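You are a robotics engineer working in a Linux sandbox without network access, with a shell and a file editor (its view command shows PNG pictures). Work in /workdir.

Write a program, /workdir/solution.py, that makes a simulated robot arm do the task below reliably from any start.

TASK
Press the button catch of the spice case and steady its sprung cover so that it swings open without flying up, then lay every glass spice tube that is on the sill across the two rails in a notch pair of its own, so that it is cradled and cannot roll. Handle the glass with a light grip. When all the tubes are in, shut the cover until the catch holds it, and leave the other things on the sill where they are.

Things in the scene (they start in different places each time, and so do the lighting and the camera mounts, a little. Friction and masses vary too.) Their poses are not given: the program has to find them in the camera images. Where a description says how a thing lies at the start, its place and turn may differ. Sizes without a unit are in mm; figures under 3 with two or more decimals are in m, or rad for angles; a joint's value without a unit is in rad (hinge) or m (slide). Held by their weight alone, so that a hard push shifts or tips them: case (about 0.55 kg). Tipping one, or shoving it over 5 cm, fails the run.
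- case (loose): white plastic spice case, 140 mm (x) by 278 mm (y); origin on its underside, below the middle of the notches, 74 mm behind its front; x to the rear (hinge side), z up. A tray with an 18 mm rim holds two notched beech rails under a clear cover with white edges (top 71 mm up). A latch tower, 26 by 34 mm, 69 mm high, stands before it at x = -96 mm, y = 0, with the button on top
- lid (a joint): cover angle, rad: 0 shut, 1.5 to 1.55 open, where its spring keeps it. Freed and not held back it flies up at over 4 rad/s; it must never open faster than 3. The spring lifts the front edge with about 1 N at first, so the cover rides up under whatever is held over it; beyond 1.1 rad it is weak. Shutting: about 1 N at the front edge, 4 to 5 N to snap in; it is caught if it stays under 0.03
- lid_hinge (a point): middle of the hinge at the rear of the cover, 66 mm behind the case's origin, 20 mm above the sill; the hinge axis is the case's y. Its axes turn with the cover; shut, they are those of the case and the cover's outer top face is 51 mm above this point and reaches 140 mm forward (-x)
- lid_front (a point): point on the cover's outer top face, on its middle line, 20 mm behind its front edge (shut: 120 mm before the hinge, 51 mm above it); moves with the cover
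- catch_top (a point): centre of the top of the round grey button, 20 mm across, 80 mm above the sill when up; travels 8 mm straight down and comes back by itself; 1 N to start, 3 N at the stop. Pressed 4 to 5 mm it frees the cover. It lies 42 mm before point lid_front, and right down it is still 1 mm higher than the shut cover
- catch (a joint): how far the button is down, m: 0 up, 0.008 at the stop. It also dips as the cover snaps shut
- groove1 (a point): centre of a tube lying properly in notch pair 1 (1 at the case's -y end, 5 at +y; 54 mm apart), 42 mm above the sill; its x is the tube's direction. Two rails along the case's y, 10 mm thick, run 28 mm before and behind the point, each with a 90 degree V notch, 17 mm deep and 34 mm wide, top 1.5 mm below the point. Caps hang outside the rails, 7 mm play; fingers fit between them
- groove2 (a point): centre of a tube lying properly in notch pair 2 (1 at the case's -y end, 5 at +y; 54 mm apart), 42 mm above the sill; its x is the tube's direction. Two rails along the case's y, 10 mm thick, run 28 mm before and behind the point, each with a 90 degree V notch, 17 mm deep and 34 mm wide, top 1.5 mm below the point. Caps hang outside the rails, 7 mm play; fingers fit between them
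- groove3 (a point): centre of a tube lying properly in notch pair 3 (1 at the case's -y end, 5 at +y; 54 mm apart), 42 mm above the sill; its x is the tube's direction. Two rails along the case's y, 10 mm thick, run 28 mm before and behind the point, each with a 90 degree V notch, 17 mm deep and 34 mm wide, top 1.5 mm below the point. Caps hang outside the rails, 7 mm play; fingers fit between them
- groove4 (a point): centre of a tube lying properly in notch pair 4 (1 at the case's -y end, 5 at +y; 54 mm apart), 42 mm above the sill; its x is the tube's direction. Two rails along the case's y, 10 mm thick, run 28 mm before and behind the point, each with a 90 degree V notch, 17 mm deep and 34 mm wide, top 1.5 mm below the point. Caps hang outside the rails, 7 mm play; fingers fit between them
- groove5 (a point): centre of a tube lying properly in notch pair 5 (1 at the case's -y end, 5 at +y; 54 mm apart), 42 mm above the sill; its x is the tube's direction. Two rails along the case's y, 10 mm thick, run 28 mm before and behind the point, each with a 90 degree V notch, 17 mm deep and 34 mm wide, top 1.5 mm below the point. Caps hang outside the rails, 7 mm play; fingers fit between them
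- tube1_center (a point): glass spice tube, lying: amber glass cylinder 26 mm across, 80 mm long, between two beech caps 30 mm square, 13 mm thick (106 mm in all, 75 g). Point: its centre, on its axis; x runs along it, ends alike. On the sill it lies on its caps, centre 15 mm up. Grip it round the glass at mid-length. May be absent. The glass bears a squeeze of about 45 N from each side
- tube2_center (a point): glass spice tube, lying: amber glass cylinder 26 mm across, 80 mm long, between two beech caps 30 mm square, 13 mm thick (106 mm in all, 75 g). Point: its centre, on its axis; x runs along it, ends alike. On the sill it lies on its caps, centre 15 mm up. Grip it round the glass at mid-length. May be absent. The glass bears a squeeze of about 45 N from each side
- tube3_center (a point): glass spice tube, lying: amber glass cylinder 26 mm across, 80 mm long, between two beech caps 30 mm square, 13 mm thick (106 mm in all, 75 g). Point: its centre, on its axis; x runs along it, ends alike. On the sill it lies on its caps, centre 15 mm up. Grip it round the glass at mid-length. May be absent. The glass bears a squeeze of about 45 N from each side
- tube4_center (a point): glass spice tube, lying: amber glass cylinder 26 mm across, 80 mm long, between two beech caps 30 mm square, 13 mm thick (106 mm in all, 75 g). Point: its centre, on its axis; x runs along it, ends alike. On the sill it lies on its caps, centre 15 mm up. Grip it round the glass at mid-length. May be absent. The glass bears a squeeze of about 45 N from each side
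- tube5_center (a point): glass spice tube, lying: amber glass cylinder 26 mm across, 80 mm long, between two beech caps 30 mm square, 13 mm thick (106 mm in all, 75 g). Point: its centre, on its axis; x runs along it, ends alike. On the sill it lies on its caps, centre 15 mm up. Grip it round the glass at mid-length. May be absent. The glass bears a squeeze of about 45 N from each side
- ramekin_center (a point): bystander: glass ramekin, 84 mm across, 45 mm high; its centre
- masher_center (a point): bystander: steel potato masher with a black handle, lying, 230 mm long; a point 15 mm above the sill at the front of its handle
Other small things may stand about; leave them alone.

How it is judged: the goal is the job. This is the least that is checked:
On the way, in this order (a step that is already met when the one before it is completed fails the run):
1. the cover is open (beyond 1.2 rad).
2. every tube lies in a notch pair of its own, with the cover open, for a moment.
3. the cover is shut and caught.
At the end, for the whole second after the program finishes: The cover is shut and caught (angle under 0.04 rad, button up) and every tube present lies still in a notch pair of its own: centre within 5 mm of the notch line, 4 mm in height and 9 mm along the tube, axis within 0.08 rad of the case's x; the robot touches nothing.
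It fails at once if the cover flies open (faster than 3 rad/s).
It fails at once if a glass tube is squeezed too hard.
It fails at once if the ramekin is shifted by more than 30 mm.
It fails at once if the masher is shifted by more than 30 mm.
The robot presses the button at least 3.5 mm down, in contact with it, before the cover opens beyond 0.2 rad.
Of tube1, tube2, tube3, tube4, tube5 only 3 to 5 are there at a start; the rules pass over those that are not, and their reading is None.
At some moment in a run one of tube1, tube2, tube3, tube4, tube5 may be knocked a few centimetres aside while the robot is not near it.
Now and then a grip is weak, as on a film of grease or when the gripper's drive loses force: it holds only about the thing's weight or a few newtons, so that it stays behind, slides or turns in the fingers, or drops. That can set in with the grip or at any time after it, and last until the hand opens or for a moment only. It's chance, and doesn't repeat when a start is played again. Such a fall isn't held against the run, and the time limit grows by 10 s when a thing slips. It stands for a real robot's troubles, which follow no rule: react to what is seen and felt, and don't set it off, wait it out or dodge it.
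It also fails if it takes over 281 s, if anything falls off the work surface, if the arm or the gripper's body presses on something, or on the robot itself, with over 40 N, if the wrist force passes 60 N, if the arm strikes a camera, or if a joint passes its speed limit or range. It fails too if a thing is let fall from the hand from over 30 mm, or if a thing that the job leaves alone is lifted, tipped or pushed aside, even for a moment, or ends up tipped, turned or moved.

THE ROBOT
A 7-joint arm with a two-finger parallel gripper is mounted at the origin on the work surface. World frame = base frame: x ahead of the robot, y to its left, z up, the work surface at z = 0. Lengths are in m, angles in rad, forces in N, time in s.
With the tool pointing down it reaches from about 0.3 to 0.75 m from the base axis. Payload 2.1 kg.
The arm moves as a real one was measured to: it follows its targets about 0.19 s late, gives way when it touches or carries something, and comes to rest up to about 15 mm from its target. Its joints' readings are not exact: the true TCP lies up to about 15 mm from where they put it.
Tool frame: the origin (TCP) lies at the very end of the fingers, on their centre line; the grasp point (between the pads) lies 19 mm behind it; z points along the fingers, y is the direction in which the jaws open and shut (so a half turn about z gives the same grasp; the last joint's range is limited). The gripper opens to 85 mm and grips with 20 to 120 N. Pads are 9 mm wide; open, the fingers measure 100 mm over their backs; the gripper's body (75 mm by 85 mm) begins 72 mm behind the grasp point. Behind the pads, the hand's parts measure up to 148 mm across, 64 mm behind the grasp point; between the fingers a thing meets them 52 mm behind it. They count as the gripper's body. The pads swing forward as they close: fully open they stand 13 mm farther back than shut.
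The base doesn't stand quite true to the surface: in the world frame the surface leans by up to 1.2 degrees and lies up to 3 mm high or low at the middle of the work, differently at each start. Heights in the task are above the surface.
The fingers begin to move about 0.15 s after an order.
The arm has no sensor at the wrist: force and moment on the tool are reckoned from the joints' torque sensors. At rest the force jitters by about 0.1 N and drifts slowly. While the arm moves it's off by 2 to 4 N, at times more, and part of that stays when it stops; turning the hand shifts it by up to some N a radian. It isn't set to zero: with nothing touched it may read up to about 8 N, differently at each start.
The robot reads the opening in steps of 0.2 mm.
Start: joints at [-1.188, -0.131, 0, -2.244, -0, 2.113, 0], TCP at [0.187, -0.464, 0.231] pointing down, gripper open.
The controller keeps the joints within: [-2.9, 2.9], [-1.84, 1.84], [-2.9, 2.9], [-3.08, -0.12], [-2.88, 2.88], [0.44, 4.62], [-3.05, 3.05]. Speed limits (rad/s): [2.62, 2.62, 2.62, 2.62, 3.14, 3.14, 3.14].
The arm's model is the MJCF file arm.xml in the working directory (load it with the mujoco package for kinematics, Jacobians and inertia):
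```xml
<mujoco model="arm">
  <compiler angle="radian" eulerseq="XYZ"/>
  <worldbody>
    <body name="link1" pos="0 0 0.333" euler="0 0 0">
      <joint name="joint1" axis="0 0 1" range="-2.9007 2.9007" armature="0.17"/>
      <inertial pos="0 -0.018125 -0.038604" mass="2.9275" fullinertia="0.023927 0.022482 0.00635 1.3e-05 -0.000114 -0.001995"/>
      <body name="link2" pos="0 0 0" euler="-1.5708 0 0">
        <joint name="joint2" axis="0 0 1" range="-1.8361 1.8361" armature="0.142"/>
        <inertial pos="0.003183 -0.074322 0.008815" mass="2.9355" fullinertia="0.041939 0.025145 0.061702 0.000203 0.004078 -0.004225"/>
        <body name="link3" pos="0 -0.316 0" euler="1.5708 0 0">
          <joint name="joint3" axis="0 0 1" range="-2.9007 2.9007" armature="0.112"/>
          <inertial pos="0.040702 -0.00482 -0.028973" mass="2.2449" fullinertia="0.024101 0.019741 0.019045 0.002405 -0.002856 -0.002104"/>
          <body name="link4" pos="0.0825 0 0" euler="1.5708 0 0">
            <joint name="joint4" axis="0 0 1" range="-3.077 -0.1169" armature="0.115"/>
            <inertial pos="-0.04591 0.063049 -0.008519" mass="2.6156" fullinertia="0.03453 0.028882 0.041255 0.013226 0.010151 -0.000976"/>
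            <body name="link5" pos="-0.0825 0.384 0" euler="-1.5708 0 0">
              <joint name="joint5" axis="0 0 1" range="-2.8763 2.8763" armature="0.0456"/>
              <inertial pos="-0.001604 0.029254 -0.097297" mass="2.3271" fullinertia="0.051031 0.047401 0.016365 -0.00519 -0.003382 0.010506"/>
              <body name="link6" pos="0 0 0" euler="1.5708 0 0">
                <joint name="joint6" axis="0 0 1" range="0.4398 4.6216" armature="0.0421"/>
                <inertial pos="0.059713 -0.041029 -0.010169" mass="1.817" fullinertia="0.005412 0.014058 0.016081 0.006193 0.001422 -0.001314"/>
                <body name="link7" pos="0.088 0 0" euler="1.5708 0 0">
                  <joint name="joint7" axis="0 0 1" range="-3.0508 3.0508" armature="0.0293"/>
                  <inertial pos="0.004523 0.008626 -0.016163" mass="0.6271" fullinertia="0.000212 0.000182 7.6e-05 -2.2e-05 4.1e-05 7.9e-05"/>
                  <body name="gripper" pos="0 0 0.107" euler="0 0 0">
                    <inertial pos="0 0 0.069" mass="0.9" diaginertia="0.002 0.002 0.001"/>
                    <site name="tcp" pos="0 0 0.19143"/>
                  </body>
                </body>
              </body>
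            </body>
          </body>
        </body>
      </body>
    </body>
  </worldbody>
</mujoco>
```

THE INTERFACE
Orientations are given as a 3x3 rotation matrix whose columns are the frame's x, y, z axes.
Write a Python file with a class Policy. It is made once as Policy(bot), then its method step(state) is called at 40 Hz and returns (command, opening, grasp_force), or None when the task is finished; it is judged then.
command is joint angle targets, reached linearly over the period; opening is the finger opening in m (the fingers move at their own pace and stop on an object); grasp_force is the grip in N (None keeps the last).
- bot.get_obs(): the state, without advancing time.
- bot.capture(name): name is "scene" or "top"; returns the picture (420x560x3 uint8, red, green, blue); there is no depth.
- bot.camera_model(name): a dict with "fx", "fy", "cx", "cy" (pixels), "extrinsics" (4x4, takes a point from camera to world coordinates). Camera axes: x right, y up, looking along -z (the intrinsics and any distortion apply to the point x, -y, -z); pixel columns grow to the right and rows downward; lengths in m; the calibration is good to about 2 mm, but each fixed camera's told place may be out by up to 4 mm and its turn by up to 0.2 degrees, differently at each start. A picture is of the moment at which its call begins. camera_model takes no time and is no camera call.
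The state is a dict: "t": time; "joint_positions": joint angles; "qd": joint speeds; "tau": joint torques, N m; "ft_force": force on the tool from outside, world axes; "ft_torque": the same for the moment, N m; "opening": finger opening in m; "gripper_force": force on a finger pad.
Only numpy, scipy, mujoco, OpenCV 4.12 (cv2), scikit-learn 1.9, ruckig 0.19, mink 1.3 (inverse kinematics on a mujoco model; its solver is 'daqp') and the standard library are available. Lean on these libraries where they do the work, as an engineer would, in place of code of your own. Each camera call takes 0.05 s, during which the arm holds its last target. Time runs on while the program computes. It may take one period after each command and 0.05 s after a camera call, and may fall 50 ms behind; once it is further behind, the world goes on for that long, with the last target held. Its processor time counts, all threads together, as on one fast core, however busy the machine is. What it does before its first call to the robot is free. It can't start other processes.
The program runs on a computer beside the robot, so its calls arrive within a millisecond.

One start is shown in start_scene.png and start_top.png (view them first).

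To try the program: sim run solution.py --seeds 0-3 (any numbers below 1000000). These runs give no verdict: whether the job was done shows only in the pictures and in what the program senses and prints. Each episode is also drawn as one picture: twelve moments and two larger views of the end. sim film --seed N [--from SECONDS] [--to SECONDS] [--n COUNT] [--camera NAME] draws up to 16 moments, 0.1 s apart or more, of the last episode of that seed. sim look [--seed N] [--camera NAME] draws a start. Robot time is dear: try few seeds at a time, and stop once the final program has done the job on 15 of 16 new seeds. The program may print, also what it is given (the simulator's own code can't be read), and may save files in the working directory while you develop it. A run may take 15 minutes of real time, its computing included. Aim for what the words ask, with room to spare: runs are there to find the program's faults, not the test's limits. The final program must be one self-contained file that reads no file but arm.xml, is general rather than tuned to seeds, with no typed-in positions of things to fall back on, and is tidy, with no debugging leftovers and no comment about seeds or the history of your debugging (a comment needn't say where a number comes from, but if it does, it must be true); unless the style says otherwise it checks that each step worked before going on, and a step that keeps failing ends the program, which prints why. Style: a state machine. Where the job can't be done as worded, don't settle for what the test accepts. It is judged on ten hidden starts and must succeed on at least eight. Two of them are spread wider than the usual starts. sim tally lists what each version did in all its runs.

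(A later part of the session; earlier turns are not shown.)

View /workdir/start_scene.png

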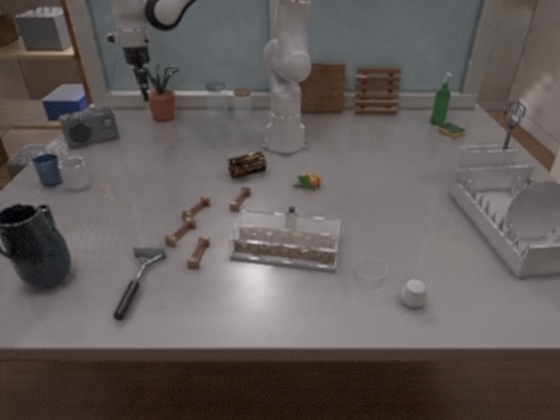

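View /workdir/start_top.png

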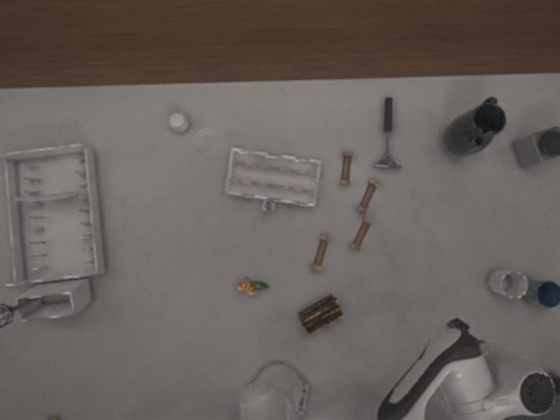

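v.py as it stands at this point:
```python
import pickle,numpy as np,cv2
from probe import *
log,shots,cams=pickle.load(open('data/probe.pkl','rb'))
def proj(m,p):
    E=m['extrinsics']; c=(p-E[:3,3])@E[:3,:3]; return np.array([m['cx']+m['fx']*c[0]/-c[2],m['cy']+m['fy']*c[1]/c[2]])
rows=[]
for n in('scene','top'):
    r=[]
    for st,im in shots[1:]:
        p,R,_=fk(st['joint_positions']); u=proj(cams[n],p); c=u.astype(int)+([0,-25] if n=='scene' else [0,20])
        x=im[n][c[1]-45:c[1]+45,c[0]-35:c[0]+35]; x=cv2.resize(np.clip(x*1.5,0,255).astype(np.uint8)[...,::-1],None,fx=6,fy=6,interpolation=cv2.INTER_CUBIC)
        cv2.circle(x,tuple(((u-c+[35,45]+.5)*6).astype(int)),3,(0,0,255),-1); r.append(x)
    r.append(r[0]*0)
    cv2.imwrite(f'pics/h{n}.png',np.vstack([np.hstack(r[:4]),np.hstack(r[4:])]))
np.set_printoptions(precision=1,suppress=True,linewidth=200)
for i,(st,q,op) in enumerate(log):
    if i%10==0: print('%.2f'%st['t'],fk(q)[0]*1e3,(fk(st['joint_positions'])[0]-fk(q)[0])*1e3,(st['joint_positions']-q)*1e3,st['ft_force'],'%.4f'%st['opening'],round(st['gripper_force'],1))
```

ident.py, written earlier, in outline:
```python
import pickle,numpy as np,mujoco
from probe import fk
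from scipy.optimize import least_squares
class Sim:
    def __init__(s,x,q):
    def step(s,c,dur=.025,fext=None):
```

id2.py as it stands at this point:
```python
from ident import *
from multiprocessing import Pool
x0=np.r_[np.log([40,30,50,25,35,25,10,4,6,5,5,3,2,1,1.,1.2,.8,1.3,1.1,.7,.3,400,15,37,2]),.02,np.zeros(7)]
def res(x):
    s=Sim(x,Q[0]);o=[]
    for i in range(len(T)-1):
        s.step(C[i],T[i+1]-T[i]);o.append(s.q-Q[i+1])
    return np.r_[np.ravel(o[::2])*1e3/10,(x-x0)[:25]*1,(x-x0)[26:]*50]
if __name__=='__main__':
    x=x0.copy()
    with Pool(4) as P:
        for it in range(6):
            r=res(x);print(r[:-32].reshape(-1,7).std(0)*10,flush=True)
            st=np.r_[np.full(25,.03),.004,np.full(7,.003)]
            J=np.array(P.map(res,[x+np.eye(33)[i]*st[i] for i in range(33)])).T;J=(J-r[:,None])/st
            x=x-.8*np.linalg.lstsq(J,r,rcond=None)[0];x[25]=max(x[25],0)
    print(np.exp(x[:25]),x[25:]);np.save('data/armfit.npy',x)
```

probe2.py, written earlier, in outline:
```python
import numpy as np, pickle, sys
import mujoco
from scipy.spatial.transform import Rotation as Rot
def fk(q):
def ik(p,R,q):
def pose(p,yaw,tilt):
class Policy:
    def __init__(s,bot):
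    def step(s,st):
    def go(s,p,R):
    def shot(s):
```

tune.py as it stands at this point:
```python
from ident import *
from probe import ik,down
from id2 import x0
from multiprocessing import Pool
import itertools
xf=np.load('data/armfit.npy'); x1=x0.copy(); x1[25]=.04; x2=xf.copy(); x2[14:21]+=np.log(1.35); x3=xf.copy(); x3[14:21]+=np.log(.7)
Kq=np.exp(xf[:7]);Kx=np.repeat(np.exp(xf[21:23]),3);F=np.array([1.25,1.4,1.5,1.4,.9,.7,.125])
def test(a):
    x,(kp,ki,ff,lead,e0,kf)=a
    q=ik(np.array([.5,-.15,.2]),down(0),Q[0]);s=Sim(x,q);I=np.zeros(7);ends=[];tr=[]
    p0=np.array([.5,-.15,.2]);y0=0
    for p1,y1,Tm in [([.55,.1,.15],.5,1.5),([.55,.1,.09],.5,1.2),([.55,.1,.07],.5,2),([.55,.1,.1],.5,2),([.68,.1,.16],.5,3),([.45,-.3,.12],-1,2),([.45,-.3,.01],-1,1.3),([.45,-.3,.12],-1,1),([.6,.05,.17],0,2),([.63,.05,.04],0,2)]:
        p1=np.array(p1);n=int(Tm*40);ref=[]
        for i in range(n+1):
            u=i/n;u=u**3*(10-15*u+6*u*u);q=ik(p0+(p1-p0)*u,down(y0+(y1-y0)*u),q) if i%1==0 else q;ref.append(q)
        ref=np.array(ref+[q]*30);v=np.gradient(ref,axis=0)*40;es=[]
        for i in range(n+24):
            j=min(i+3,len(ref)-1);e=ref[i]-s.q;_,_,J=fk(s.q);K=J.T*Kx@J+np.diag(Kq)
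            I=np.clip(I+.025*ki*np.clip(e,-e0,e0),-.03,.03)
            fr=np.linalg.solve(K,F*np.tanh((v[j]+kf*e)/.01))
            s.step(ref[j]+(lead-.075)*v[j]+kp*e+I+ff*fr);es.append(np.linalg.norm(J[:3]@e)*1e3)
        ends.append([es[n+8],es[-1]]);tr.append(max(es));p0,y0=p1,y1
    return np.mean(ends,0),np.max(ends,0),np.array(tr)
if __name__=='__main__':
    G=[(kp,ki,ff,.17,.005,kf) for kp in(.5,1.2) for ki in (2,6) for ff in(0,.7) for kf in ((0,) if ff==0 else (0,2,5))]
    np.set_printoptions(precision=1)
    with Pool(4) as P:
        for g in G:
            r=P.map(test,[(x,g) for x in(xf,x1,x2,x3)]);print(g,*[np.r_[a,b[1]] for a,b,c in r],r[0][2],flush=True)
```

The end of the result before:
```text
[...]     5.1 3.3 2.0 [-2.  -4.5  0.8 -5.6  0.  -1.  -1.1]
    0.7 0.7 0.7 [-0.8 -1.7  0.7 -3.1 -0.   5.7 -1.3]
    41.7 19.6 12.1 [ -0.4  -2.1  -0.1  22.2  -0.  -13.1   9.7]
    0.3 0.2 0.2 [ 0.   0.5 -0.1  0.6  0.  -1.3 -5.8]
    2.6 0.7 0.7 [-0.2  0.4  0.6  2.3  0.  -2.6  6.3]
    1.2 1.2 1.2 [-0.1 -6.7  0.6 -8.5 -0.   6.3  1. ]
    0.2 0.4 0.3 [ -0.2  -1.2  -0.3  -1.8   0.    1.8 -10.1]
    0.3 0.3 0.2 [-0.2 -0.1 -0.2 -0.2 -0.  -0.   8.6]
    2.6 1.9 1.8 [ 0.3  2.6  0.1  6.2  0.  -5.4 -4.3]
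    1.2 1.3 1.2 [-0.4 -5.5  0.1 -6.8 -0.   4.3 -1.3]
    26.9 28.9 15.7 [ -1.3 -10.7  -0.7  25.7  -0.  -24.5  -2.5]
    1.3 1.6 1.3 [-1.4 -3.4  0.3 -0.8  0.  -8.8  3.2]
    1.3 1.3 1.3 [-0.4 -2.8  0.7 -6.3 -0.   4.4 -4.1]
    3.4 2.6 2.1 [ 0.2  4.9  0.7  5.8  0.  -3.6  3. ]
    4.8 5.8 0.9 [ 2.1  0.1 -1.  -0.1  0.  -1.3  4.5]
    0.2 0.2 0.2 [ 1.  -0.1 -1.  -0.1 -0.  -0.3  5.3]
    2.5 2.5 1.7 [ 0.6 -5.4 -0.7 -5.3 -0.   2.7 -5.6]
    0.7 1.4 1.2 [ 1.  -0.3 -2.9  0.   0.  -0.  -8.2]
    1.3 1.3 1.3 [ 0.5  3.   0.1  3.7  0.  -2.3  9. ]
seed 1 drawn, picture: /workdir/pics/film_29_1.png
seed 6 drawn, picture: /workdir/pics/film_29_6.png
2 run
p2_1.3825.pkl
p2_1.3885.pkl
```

```bash
cd /workdir; python -c "import matplotlib" ; cat > plot.py <<'E'
import numpy as np,cv2
def plot(fn,t,panels,W=1600,H=130):
    out=[]
    for name,ys in panels:
        im=np.full((H,W,3),255,np.uint8);ys=np.array(ys,float).reshape(-1,len(t));lo,hi=np.nanmin(ys),np.nanmax(ys)+1e-9
        X=lambda t_:(t_-t[0])/(t[-1]-t[0])*(W-1)
        for s in np.arange(np.ceil(t[0]),t[-1],1 if t[-1]-t[0]<40 else 5):cv2.line(im,(int(X(s)),0),(int(X(s)),H),(225,)*3);cv2.putText(im,'%d'%s,(int(X(s)),H-3),0,.35,(90,)*3)
        if lo<0<hi:y=int(H-5-(0-lo)/(hi-lo)*(H-10));cv2.line(im,(0,y),(W,y),(200,)*3)
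        for y,c in zip(ys,[(0,0,220),(0,160,0),(220,0,0),(0,0,0)]):cv2.polylines(im,[np.c_[X(t),H-5-(y-lo)/(hi-lo)*(H-10)].astype(np.int32)],False,c,1,cv2.LINE_AA)
        cv2.putText(im,f'{name} [{lo:.4g},{hi:.4g}]',(5,14),0,.5,(0,0,0));im[-1]=0;out.append(im)
    cv2.imwrite(fn,np.vstack(out))
E
cat > v.py <<'E'
import pickle;from plot import *
log,_,_=pickle.load(open('data/p2_1.3825.pkl','rb'));log=log[:560]
t=np.array([l[0]['t'] for l in log]);Q=np.array([l[0]['joint_positions'] for l in log]);C=np.array([l[1] for l in log]);R=np.array([l[2] for l in log]);V=np.array([l[0]['qd'] for l in log])
plot('pics/p.png',t,[(f'j{j+1} err, cmd-ref',[Q[:,j]-R[:,j],C[:,j]-R[:,j]]) for j in(0,1,3,5)]+[(f'v{j+1}',[V[:,j],np.gradient(R[:,j])*40]) for j in(0,1,3,5)])
E
python v.py
```

View /workdir/pics/p.png

```text
Traceback (most recent call last):
  File "<string>", line 1, in <module>
    import matplotlib
ModuleNotFoundError: No module named 'matplotlib'
```

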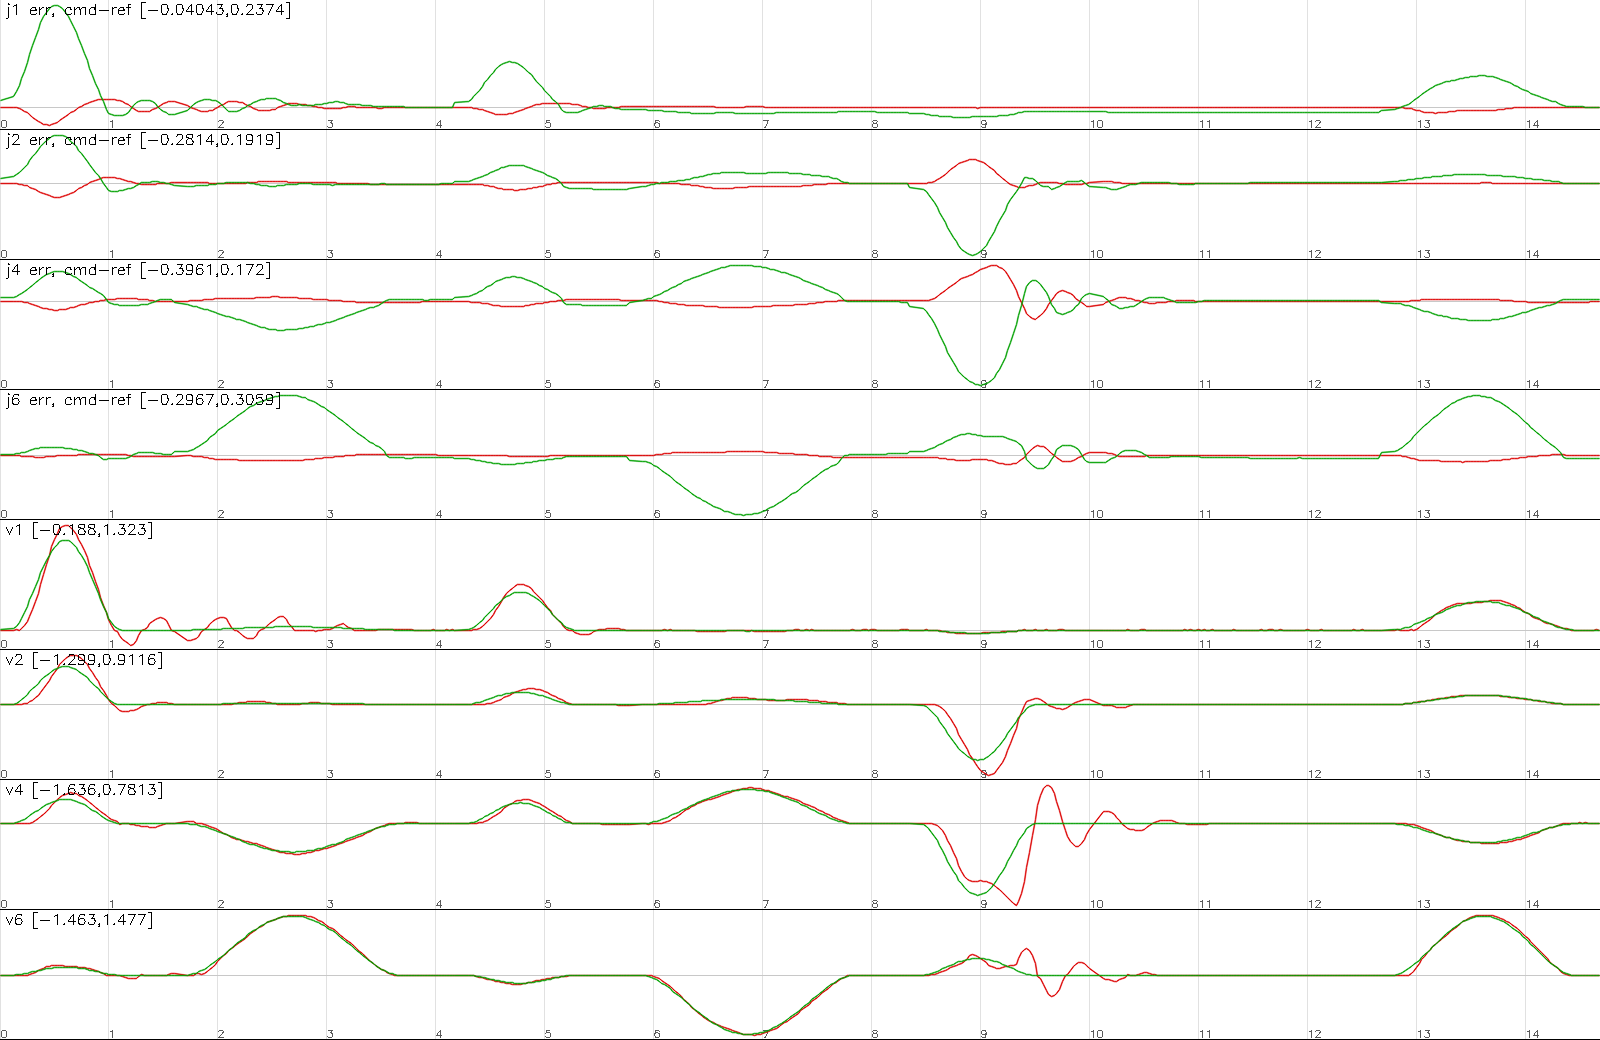

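```bash
cd /workdir; cat > id3.py <<'E'
from ident import *
from multiprocessing import Pool
from id2 import x0
l2,_,_=pickle.load(open('data/p2_1.3825.pkl','rb'))
S=[(T,Q,C)]+[(np.array([l[0]['t'] for l in L]),np.array([l[0]['joint_positions'] for l in L]),np.array([l[1] for l in L])) for L in [l2[:1700]]]
def res(x):
    o=[]
    for T,Q,C in S:
        s=Sim(x,Q[0])
        for i in range(len(T)-1):
            s.step(C[i],T[i+1]-T[i]);o.append(s.q-Q[i+1])
    r=np.ravel(o[::2])*1e3/10;r=r/(1+r*r)**.25
    return np.r_[r,(x-x0)[:25]*1,(x-x0)[26:]*200]
if __name__=='__main__':
    x=x0.copy()
    with Pool(4) as P:
        for it in range(7):
            r=res(x);print(r[:-32].reshape(-1,7).std(0)*10,flush=True)
            st=np.r_[np.full(25,.03),.004,np.full(7,.003)]
            J=np.array(P.map(res,[x+np.eye(33)[i]*st[i] for i in range(33)])).T;J=(J-r[:,None])/st
            x=x-.8*np.linalg.lstsq(J,r,rcond=None)[0];x[25]=max(x[25],0)
    print(np.exp(x[:25]),x[25:]);np.save('data/armfit2.npy',x)
E
OMP_NUM_THREADS=1 OPENBLAS_NUM_THREADS=1 python id3.py
cat > v.py <<'E'
import pickle,numpy as np,cv2
from probe2 import *
log,shots,cams=pickle.load(open('data/p2_1.3825.pkl','rb'))
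def proj(m,p):
    E=m['extrinsics']; c=(p-E[:3,3])@E[:3,:3]; return np.stack([m['cx']+m['fx']*c[...,0]/-c[...,2],m['cy']+m['fy']*c[...,1]/c[...,2]],-1)
r=[]
for k,n in[(17,'top'),(16,'top'),(8,'scene'),(18,'top'),(9,'scene'),(11,'scene')]:
    q,im=shots[k][n];p,R,_=fk(q)
    a,z=np.meshgrid(np.arange(-90,90,1/3),np.arange(-200,20,1/3));ax=0 if k in(18,9) else 1
    u=proj(cams[n],p+a[...,None]*1e-3*R[:,ax]+z[...,None]*1e-3*R[:,2]).astype(np.float32)
    x=cv2.convertScaleAbs(cv2.remap(im,u,None,cv2.INTER_CUBIC),alpha=1.6)[...,::-1].copy()
    for i in range(30,540,60):x[::4,i]=(0,0,255)
    for i in range(0,660,60):x[i,::4]=(0,0,255)
    r.append(x)
cv2.imwrite('pics/p.png',np.vstack([np.hstack(r[:3]),np.hstack(r[3:])]))
E
python v.py
```

View /workdir/pics/p.png

```text
[ 5.422  6.181  2.083  9.687  7.579 11.787 13.148]
[3.248 4.141 2.395 5.57  4.461 7.871 8.186]
[2.273 3.867 2.04  5.938 3.383 4.601 4.542]
[2.462 3.441 1.968 5.683 3.441 4.677 4.387]
[2.579 3.352 1.982 5.698 3.65  4.743 4.372]
[2.628 3.367 2.039 5.782 3.967 4.815 4.494]
[2.682 3.426 2.113 5.866 4.136 4.881 4.654]
[   80.558    73.369    97.327    54.072 14840.841    88.856    34.178     6.696    14.271    13.571     9.616   541.825     5.164     2.527     1.77      2.013     2.39      2.019   649.897
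     2.691     1.714   633.612    59.915    46.388     6.204] [ 0.105  0.     0.003  0.     0.003 -0.    -0.001 -0.   ]
```

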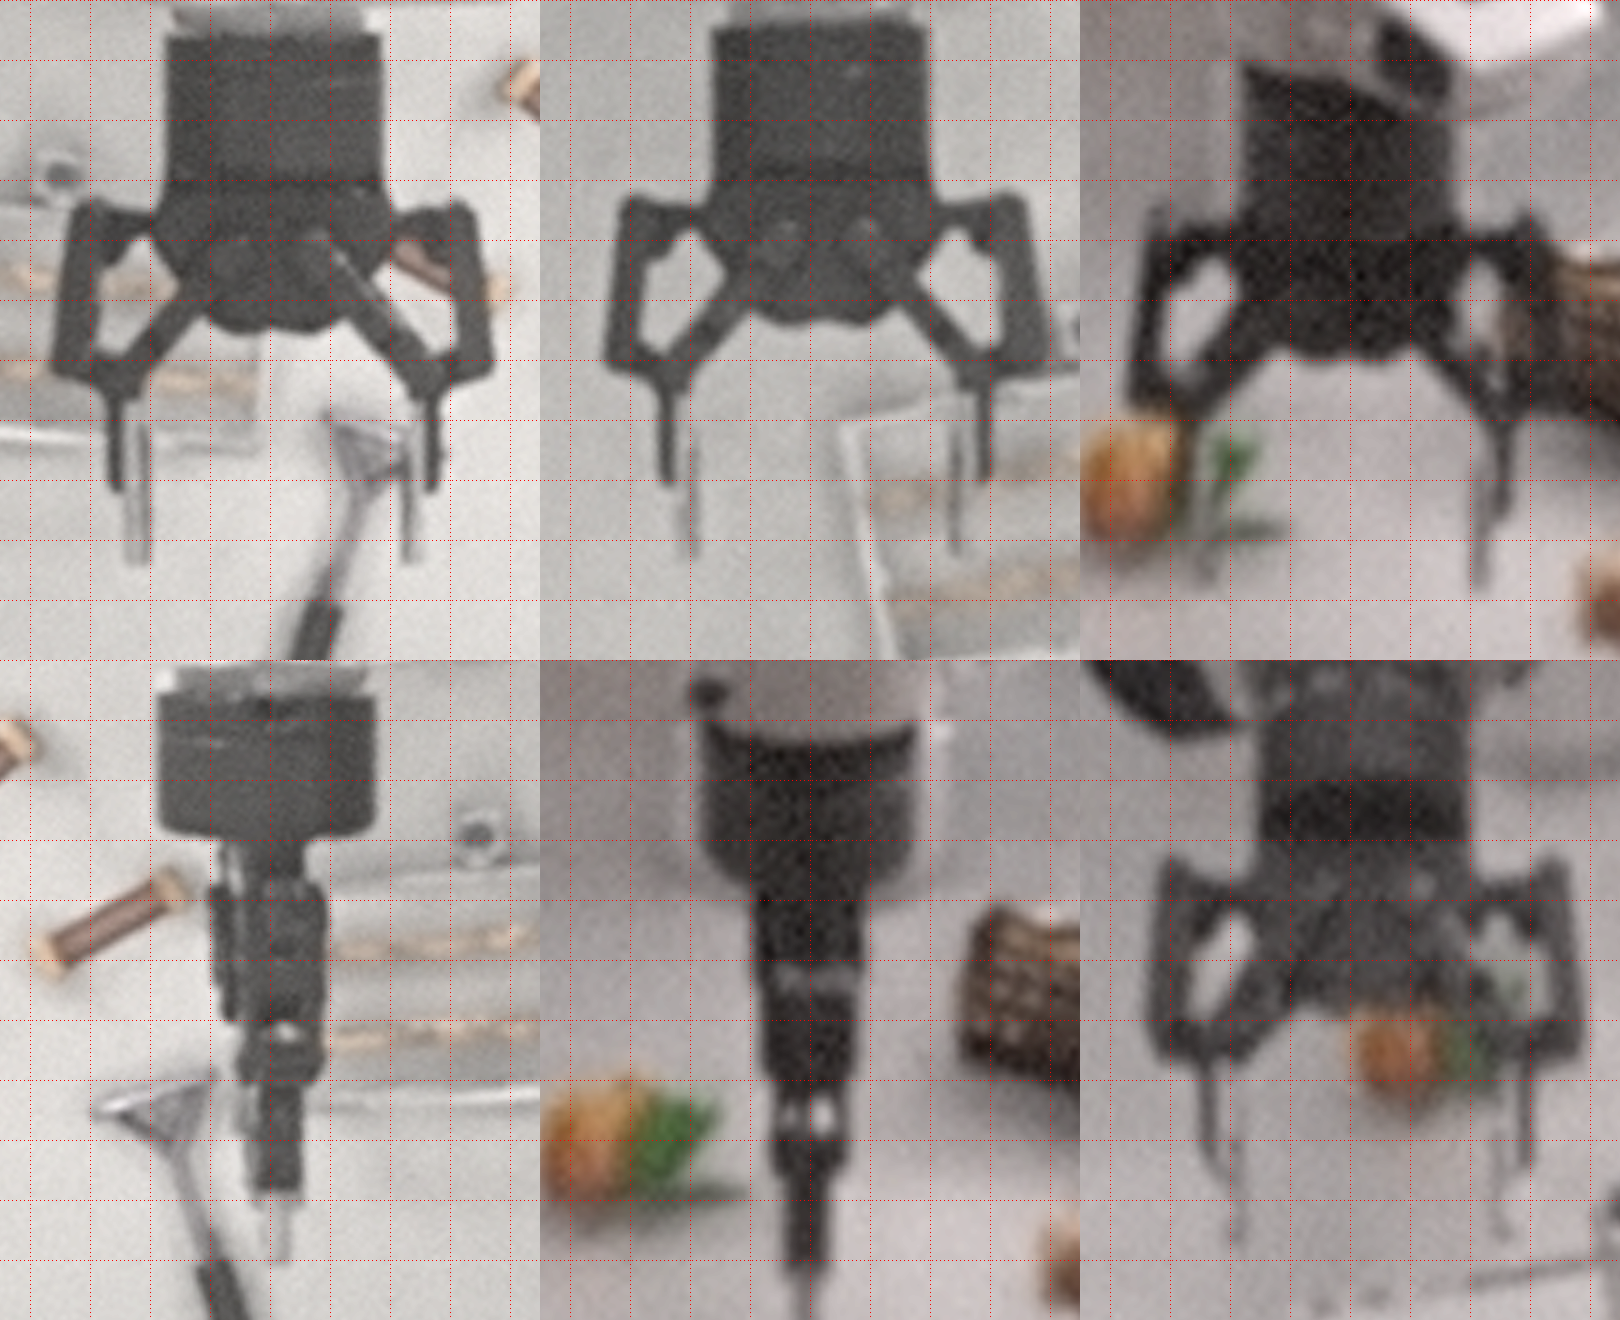

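```bash
cd /workdir; sed -i 's/^Kq=np.exp/x4=np.load("data\/armfit2.npy");x4[[4,11,18]]=np.log([50,4,2.])\nKq=np.exp/; s/for x in(xf,x1,x2,x3)/for x in(xf,x1,x4)/; s/G=\[.*/G=[(kp,ki,ff,.19,.005,kf) for kp in(0,.3,.6,1.) for ki in (2,4) for ff in(.6,) for kf in (2.5,5)]/; s/r\[0\]\[2\]/r[2][2]/' tune.py; OMP_NUM_THREADS=1 OPENBLAS_NUM_THREADS=1 python tune.py
cat > hand.py <<'E'
import pickle,numpy as np,cv2,time
from probe2 import fk,Rot
from scipy.optimize import least_squares
np.set_printoptions(precision=2,suppress=True,linewidth=200)
def proj(m,p):
    E=m['extrinsics']; c=(p-E[:3,3])@E[:3,:3]; return np.stack([m['cx']+m['fx']*c[...,0]/-c[...,2],m['cy']+m['fy']*c[...,1]/c[...,2]],-1)
PARTS=[(15,[(0,-143),(36,-143),(41,-126),(22,-93),(15,-90),(0,-91)]),
(9,[(36,-130),(62,-134),(64,-120),(52,-116),(38,-124)]),
(12,[(57,-133),(67,-132),(73.5,-79),(63,-80)]),
(19,[(9,-115),(18,-124),(53,-81),(45,-73)]),
(13,[(44,-80),(73,-83),(73,-78),(56,-70),(45,-70)]),
(7.5,[(50,-72),(55.5,-72),(55.5,-37.5),(50,-37.5)])]
def solids(PARTS,rb=36.5,zb=-143):
    S=[np.array([(sx*h,sy*y,z) for y,z in o for sx in(-1,1)])*1e-3 for h,o in PARTS for sy in(-1,1)]
    a=np.arange(12)*np.pi/6
    return S+[np.array([(rb*np.cos(t),rb*np.sin(t),z) for t in a for z in(-190,zb)])*1e-3]
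SS=6
def cover(polys,o,shape,sig):
    m=np.zeros((shape[0]*SS,shape[1]*SS),np.uint8)
    for u in polys: cv2.fillConvexPoly(m,cv2.convexHull(np.round(((u-o+.5)*SS-.5)*16).astype(np.int32)),255,cv2.LINE_8,4)
    return cv2.GaussianBlur(cv2.resize(m,shape[::-1],interpolation=cv2.INTER_AREA).astype(np.float32)/255,(0,0),sig)
def measure(m,im,bg,p,R,S,dbg=None,sig=.8):
    polys=[proj(m,p+s@R.T) for s in S];allp=np.vstack(polys[:-1]);o=np.floor(allp.min(0)).astype(int)-14;e=np.ceil(allp.max(0)).astype(int)+14
    o=np.maximum(o,0);e=np.minimum(e,[560,420]);sl=np.s_[o[1]:e[1],o[0]:e[0]]
    I=im[sl].astype(np.float32).mean(2);B=bg[sl].astype(np.float32).mean(2);sh=I.shape
    c=proj(m,p-.09*R[:,2])
    a0=cover(polys,o,sh,sig)
    # weight: near the linkage, not the wrist
    w0=cv2.dilate(cover(polys[2:-1],o,sh,sig),np.ones((7,7)))>.5
    t=np.linspace(0,2*np.pi,12);wr=np.array([(.055*np.cos(x),.055*np.sin(x),z) for x in t for z in(-.195,-.33)])
    w0&=cover([proj(m,p+wr@R.T)],o,sh,1.5)<.05
    ys,xs=np.nonzero(w0);pts=np.c_[xs,ys].astype(np.float32);al=a0[ys,xs];cc=c-o
    def samp(A,x):
        d=pts-cc;u=pts+x[:2]+x[2]/30*d@np.array([[0,1],[-1,0]])
        from scipy.ndimage import map_coordinates
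        return map_coordinates(A,u.T[::-1],order=1,mode='nearest')
    best=None
    for dx in range(-9,10):
        for dy in range(-9,10):
            yy=np.clip(ys+dy,0,sh[0]-1);xx=np.clip(xs+dx,0,sh[1]-1);i=I[yy,xx];b=B[yy,xx];dk=np.median(i[al>.8])
            k=np.minimum(np.abs(i-(b*(1-al)*.9+dk*al)),40).mean()
            if best is None or k<best[0]:best=(k,dx,dy,dk)
    def res(x): return samp(I,x)-(samp(B,x)*(1-al)*x[4]+x[3]*al)
    r=least_squares(res,[best[1]+.01,best[2]+.01,0.01,best[3],.9],loss='cauchy',f_scale=8,x_scale=[1,1,1,20,.2],diff_step=None)
    if dbg is not None:
        D=np.zeros(sh);D[ys,xs]=r.fun;A=np.zeros(sh);A[ys,xs]=samp(I,r.x);dbg.append(cv2.resize(np.clip(np.vstack([A*1.5,128+D*3]),0,255).astype(np.uint8),(200,360)))
    return c,r.x,np.log1p((r.fun/8)**2).mean(),len(al)
def corr(m,x):
    E=m['extrinsics'].copy();E[:3,3]+=x[:3];E[:3,:3]=Rot.from_rotvec(x[3:]).as_matrix()@E[:3,:3];return dict(m,extrinsics=E)
def run(f,S,dbg=None,sig=.8,pr=False):
    log,shots,cams=pickle.load(open(f,'rb'));obs=[]
    for k,sh in enumerate(shots[1:],1):
        for n in cams:
            q,im=sh[n];p,R,_=fk(q);v=cams[n]['extrinsics'][:3,3]-p;v/=np.linalg.norm(v)
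            if v@R[:,2]<-.8 or k in(5,13) or (n=='scene' and p[2]>.4):continue
            c,x,cost,N=measure(cams[n],im,shots[0][n][1],p,R,S,dbg,sig);obs.append((k,n,q,c+x[:2],x,cost))
    def res(x):
        C={'top':corr(cams['top'],x[7:13]),'scene':corr(cams['scene'],x[13:19])};r=[]
        for k,n,q,u,_,_ in obs:
            p,R,_=fk(q+x[:7]);r+=list((proj(C[n],p-.09*R[:,2]+R@x[19:22])-u)/.25)
        return np.r_[r,x[:7]/.01,x[7:19]/np.tile(np.repeat([.003,.0025],3),2),x[19:]/.002]
    r=least_squares(res,np.zeros(22),loss='soft_l1',x_scale=.01)
    if pr:
        for o,e in zip(obs,r.fun[:2*len(obs)].reshape(-1,2)):print(o[0],o[1],o[4],round(o[5],2),e*.25)
    print(r.x*1e3,'rms',r.fun[:2*len(obs)].std()*.25,'cost',np.mean([o[5] for o in obs]))
if __name__=='__main__':
    for f in('data/p2_1.3825.pkl','data/p2_1.3885.pkl'):
        dbg=[];run(f,solids(PARTS),dbg,pr=True)
    dbg+=[dbg[0]*0]*30;cv2.imwrite('pics/p.png',np.vstack([np.hstack(dbg[i:i+9]) for i in(0,9,18)]))
E
python hand.py
```

View /workdir/pics/p.png

```text
(0, 2, 0.6, 0.19, 0.005, 2.5) [2.3 1.3 2.4] [3.2 2.7 8.1] [3.3 2.2 3.9] [10.4  7.1  2.8  3.9  6.3 22.3  7.9 14.2 13.4  5.5]
(0, 2, 0.6, 0.19, 0.005, 5) [2.  1.  1.6] [3.  2.6 8.8] [3.  1.7 3.4] [10.3  6.5  2.7  4.   7.2 21.7  7.9 14.6 13.4  5.5]
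(0, 4, 0.6, 0.19, 0.005, 2.5) [2.9 1.5 3.2] [3.3 2.1 6.8] [3.3 2.6 4.3] [12.1  8.2  3.3  3.4  8.9 20.2  9.5 16.4 13.4  7.6]
(0, 4, 0.6, 0.19, 0.005, 5) [2.3 1.2 2.8] [2.9 1.6 5. ] [3.  2.5 4.2] [12.3  7.1  2.5  3.5  8.7 19.4  9.3 16.5 13.9  7.2]
(0.3, 2, 0.6, 0.19, 0.005, 2.5) [1.5 0.9 1.6] [2.  1.7 5.2] [1.8 1.3 2.3] [ 8.9  6.3  2.4  3.5  5.3 17.4  6.2 13.5 10.2  5.3]
(0.3, 2, 0.6, 0.19, 0.005, 5) [1.2 0.7 1. ] [1.9 1.5 5.4] [1.5 1.  2.3] [ 8.9  5.6  2.1  3.5  5.7 16.7  6.9 13.8 10.4  4.7]
(0.3, 4, 0.6, 0.19, 0.005, 2.5) [1.5 1.1 1.8] [2.1 1.2 2.9] [2.5 1.8 3.1] [ 9.5  6.   2.5  3.2  6.3 15.4  8.1 14.2 10.7  4.9]
(0.3, 4, 0.6, 0.19, 0.005, 5) [1.2 0.9 1.8] [1.9 0.9 2.7] [2.5 1.7 3.7] [ 9.4  5.2  2.5  3.1  6.3 14.6  7.1 14.3 11.2  4.6]
(0.6, 2, 0.6, 0.19, 0.005, 2.5) [1.4 0.9 1.7] [1.6 1.2 3.6] [1.3 1.  1.7] [ 8.2  5.   2.   3.1  4.5 13.8  6.2 13.3  7.9  5.3]
(0.6, 2, 0.6, 0.19, 0.005, 5) [1.2 0.7 2. ] [1.4 1.1 3.3] [1.1 0.8 1.5] [ 8.2  4.6  1.8  3.1  4.8 13.5  6.9 13.2  8.1  4.3]
(0.6, 4, 0.6, 0.19, 0.005, 2.5) [1.4 1.1 3.6] [1.8 0.9 2.2] [1.9 1.3 2.4] [ 8.   5.   2.4  2.4  4.6 12.4  7.  12.8  9.   4.5]
(0.6, 4, 0.6, 0.19, 0.005, 5) [1.2 0.9 3.4] [1.6 0.7 2. ] [1.9 1.1 2.8] [ 8.   4.7  2.3  2.8  4.6 12.   6.6 12.9  9.3  4.1]
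(1.0, 2, 0.6, 0.19, 0.005, 2.5) [1.2 0.8 1.9] [1.3 1.  2.6] [1.  0.8 1.7] [ 7.6  4.4  1.4  2.8  3.9 11.1  6.2 12.4  6.6  4.7]
(1.0, 2, 0.6, 0.19, 0.005, 5) [1.  0.6 1.5] [1.2 0.8 2.3] [1.  0.7 1.3] [ 7.6  4.2  1.2  2.7  4.  11.3  6.6 12.5  6.8  4. ]
(1.0, 4, 0.6, 0.19, 0.005, 2.5) [1.1 0.8 2.8] [1.3 0.7 1.8] [1.2 0.9 1.8] [ 7.6  5.1  1.3  2.7  3.4 10.   6.6 11.7  7.9  4.1]
(1.0, 4, 0.6, 0.19, 0.005, 5) [0.8 0.6 1.9] [1.3 0.6 1.6] [1.1 0.7 1.3] [ 7.6  4.7  1.2  2.6  3.7 10.2  6.2 12.2  7.9  3.8]
1 scene [ 0.94  1.3  -0.18 21.52  1.04] 1.4 [0.26 0.1 ]
2 top [ 0.18  2.81  0.01 50.79  1.04] 0.85 [-0.   -0.04]
2 scene [ 0.14  0.5  -0.07 39.39  1.03] 1.08 [0.12 0.23]
3 top [ 0.24  3.13  0.   48.2   1.04] 1.05 [ 0.4  -0.07]
3 scene [ 0.07  1.22  0.   46.03  1.02] 0.96 [-0.25  0.21]
4 scene [ 1.77  2.23 -0.06 24.75  1.04] 1.34 [-0.14 -0.05]
6 scene [ 1.49  0.28 -0.05 36.93  1.07] 0.99 [-0.6   0.34]
7 top [ 2.01  3.04 -0.01 44.1   1.03] 0.9 [-0.33 -0.46]
7 scene [-0.96  1.15  0.02 44.9   0.98] 0.72 [-0.18 -0.33]
8 scene [ 0.19  2.05  0.01 30.98  1.  ] 0.83 [ 0.67 -0.34]
9 scene [ 1.05  1.93  0.04 31.45  1.  ] 0.89 [-0.03 -0.13]
10 scene [ 0.87  2.23 -0.13 30.57  1.01] 0.87 [-0.21 -0.44]
11 top [ 2.22  2.75  0.08 44.44  1.05] 0.71 [-0.01  0.12]
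11 scene [-1.73  2.27 -0.08 47.16  0.95] 0.66 [-0.03 -0.47]
12 scene [ 1.13  2.44 -0.03 30.81  1.01] 0.92 [-0.17  0.28]
14 top [ 3.07  2.11  0.   39.91  0.98] 0.87 [ 0.08 -0.05]
14 scene [-2.74  1.16  0.06 43.66  0.94] 0.64 [0.49 0.6 ]
15 scene [-0.19  2.1   0.02 29.38  0.98] 0.93 [-0.03 -0.05]
16 top [ 2.36  0.02  0.13 50.91  1.01] 0.47 [-0.02  0.32]
17 top [ 1.07 -0.9  -0.08 52.95  1.08] 0.66 [0.17 0.23]
18 top [ 1.52  0.33  0.02 55.23  1.08] 1.08 [-0.01 -1.  ]
19 scene [ 0.08  3.28 -0.01 34.49  1.06] 0.74 [ 0.58 -0.06]
20 scene [ 1.07  1.32 -0.06 22.85  1.07] 1.39 [0.15 0.39]
21 top [ 1.1   2.74  0.09 48.95  1.06] 0.95 [-0.6   0.12]
21 scene [ 0.02  1.03  0.05 41.1   1.03] 1.1 [-0.06 -0.12]
[ 4.37 18.07 -1.93 -0.32 16.87  1.01  0.    0.59 -1.37 -0.09  3.52 -2.22  0.09 -1.32 -0.32 -0.59  4.06 -2.94  0.43 -0.44 -0.03 -1.76] rms 0.32394857168530145 cost 0.9200757223009576
1 scene [ 2.15  3.29 -0.04 17.01  1.1 ] 1.13 [ 0.15 -0.55]
2 top [-3.71  4.04  0.04 30.88  1.01] 1.31 [ 0.57 -0.88]
2 scene [ 0.86  1.5  -0.04 27.57  1.09] 1.04 [0.16 0.48]
3 top [ -8.2  -13.74  -0.14 138.84   1.02] 1.02 [ 5.78 17.41]
3 scene [ 0.74  2.45 -0.06 30.29  1.07] 0.99 [-0.32  0.03]
4 scene [ 2.54  3.46 -0.01 14.59  1.09] 1.38 [-0.18 -0.26]
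6 scene [ 1.62  1.28  0.05 28.45  1.05] 1.11 [-0.17  0.43]
7 top [-0.95  3.66  0.07 34.34  1.05] 1.41 [-0.08 -0.23]
7 scene [-1.66  2.32  0.05 30.8   1.03] 1.05 [ 0.71 -0.74]
8 scene [ 1.05  2.41  0.   16.8   1.05] 1.22 [-0.06 -0.01]
9 scene [ 0.94  2.33 -0.16 15.93  1.04] 1.26 [0.12 0.18]
10 scene [ 0.92  2.21 -0.19 16.28  1.04] 1.19 [-0.18  0.23]
11 top [-0.18  3.57  0.04 33.83  1.05] 1.35 [-0.29  0.03]
11 scene [-1.26  2.36 -0.02 33.46  1.04] 1.3 [-0.4  -0.09]
12 scene [ 0.17  3.46 -0.05 13.77  1.06] 1.38 [ 0.54 -0.24]
14 top [ 0.74  3.15  0.03 41.19  1.06] 1.63 [ 0.01 -0.17]
14 scene [-2.63  2.4   0.2  52.64  1.03] 1.3 [ 0.05 -0.35]
15 scene [-0.93  2.19 -0.01 17.7   1.06] 1.54 [-0.07  0.17]
16 top [-0.72  1.11  0.08 44.14  1.06] 0.81 [0.13 0.14]
17 top [-2.67  0.1  -0.02 43.37  1.06] 0.96 [0.23 0.15]
18 top [-1.46  1.05  0.01 47.24  1.04] 1.2 [-0.65 -0.77]
19 scene [ 0.16  4.47 -0.   23.51  1.06] 0.97 [0.67 0.31]
20 scene [ 2.15  3.33 -0.01 19.09  1.11] 1.19 [-0.13 -0.46]
21 top [  9.74 -14.33  -0.62 140.55   1.02] 0.66 [-12.38  17.71]
21 scene [ 0.67  1.5  -0.04 26.29  1.08] 1.09 [-0.05  0.52]
[ 1.02 13.64  2.32 -8.4  15.93  0.4   0.    2.65 -1.78  0.52 -1.87 -0.54 -1.2  -0.66  1.62 -1.61 -0.18 -1.26 -0.01 -0.37 -0.19 -0.37] rms 3.987979520338037 cost 1.1790646373061573
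```

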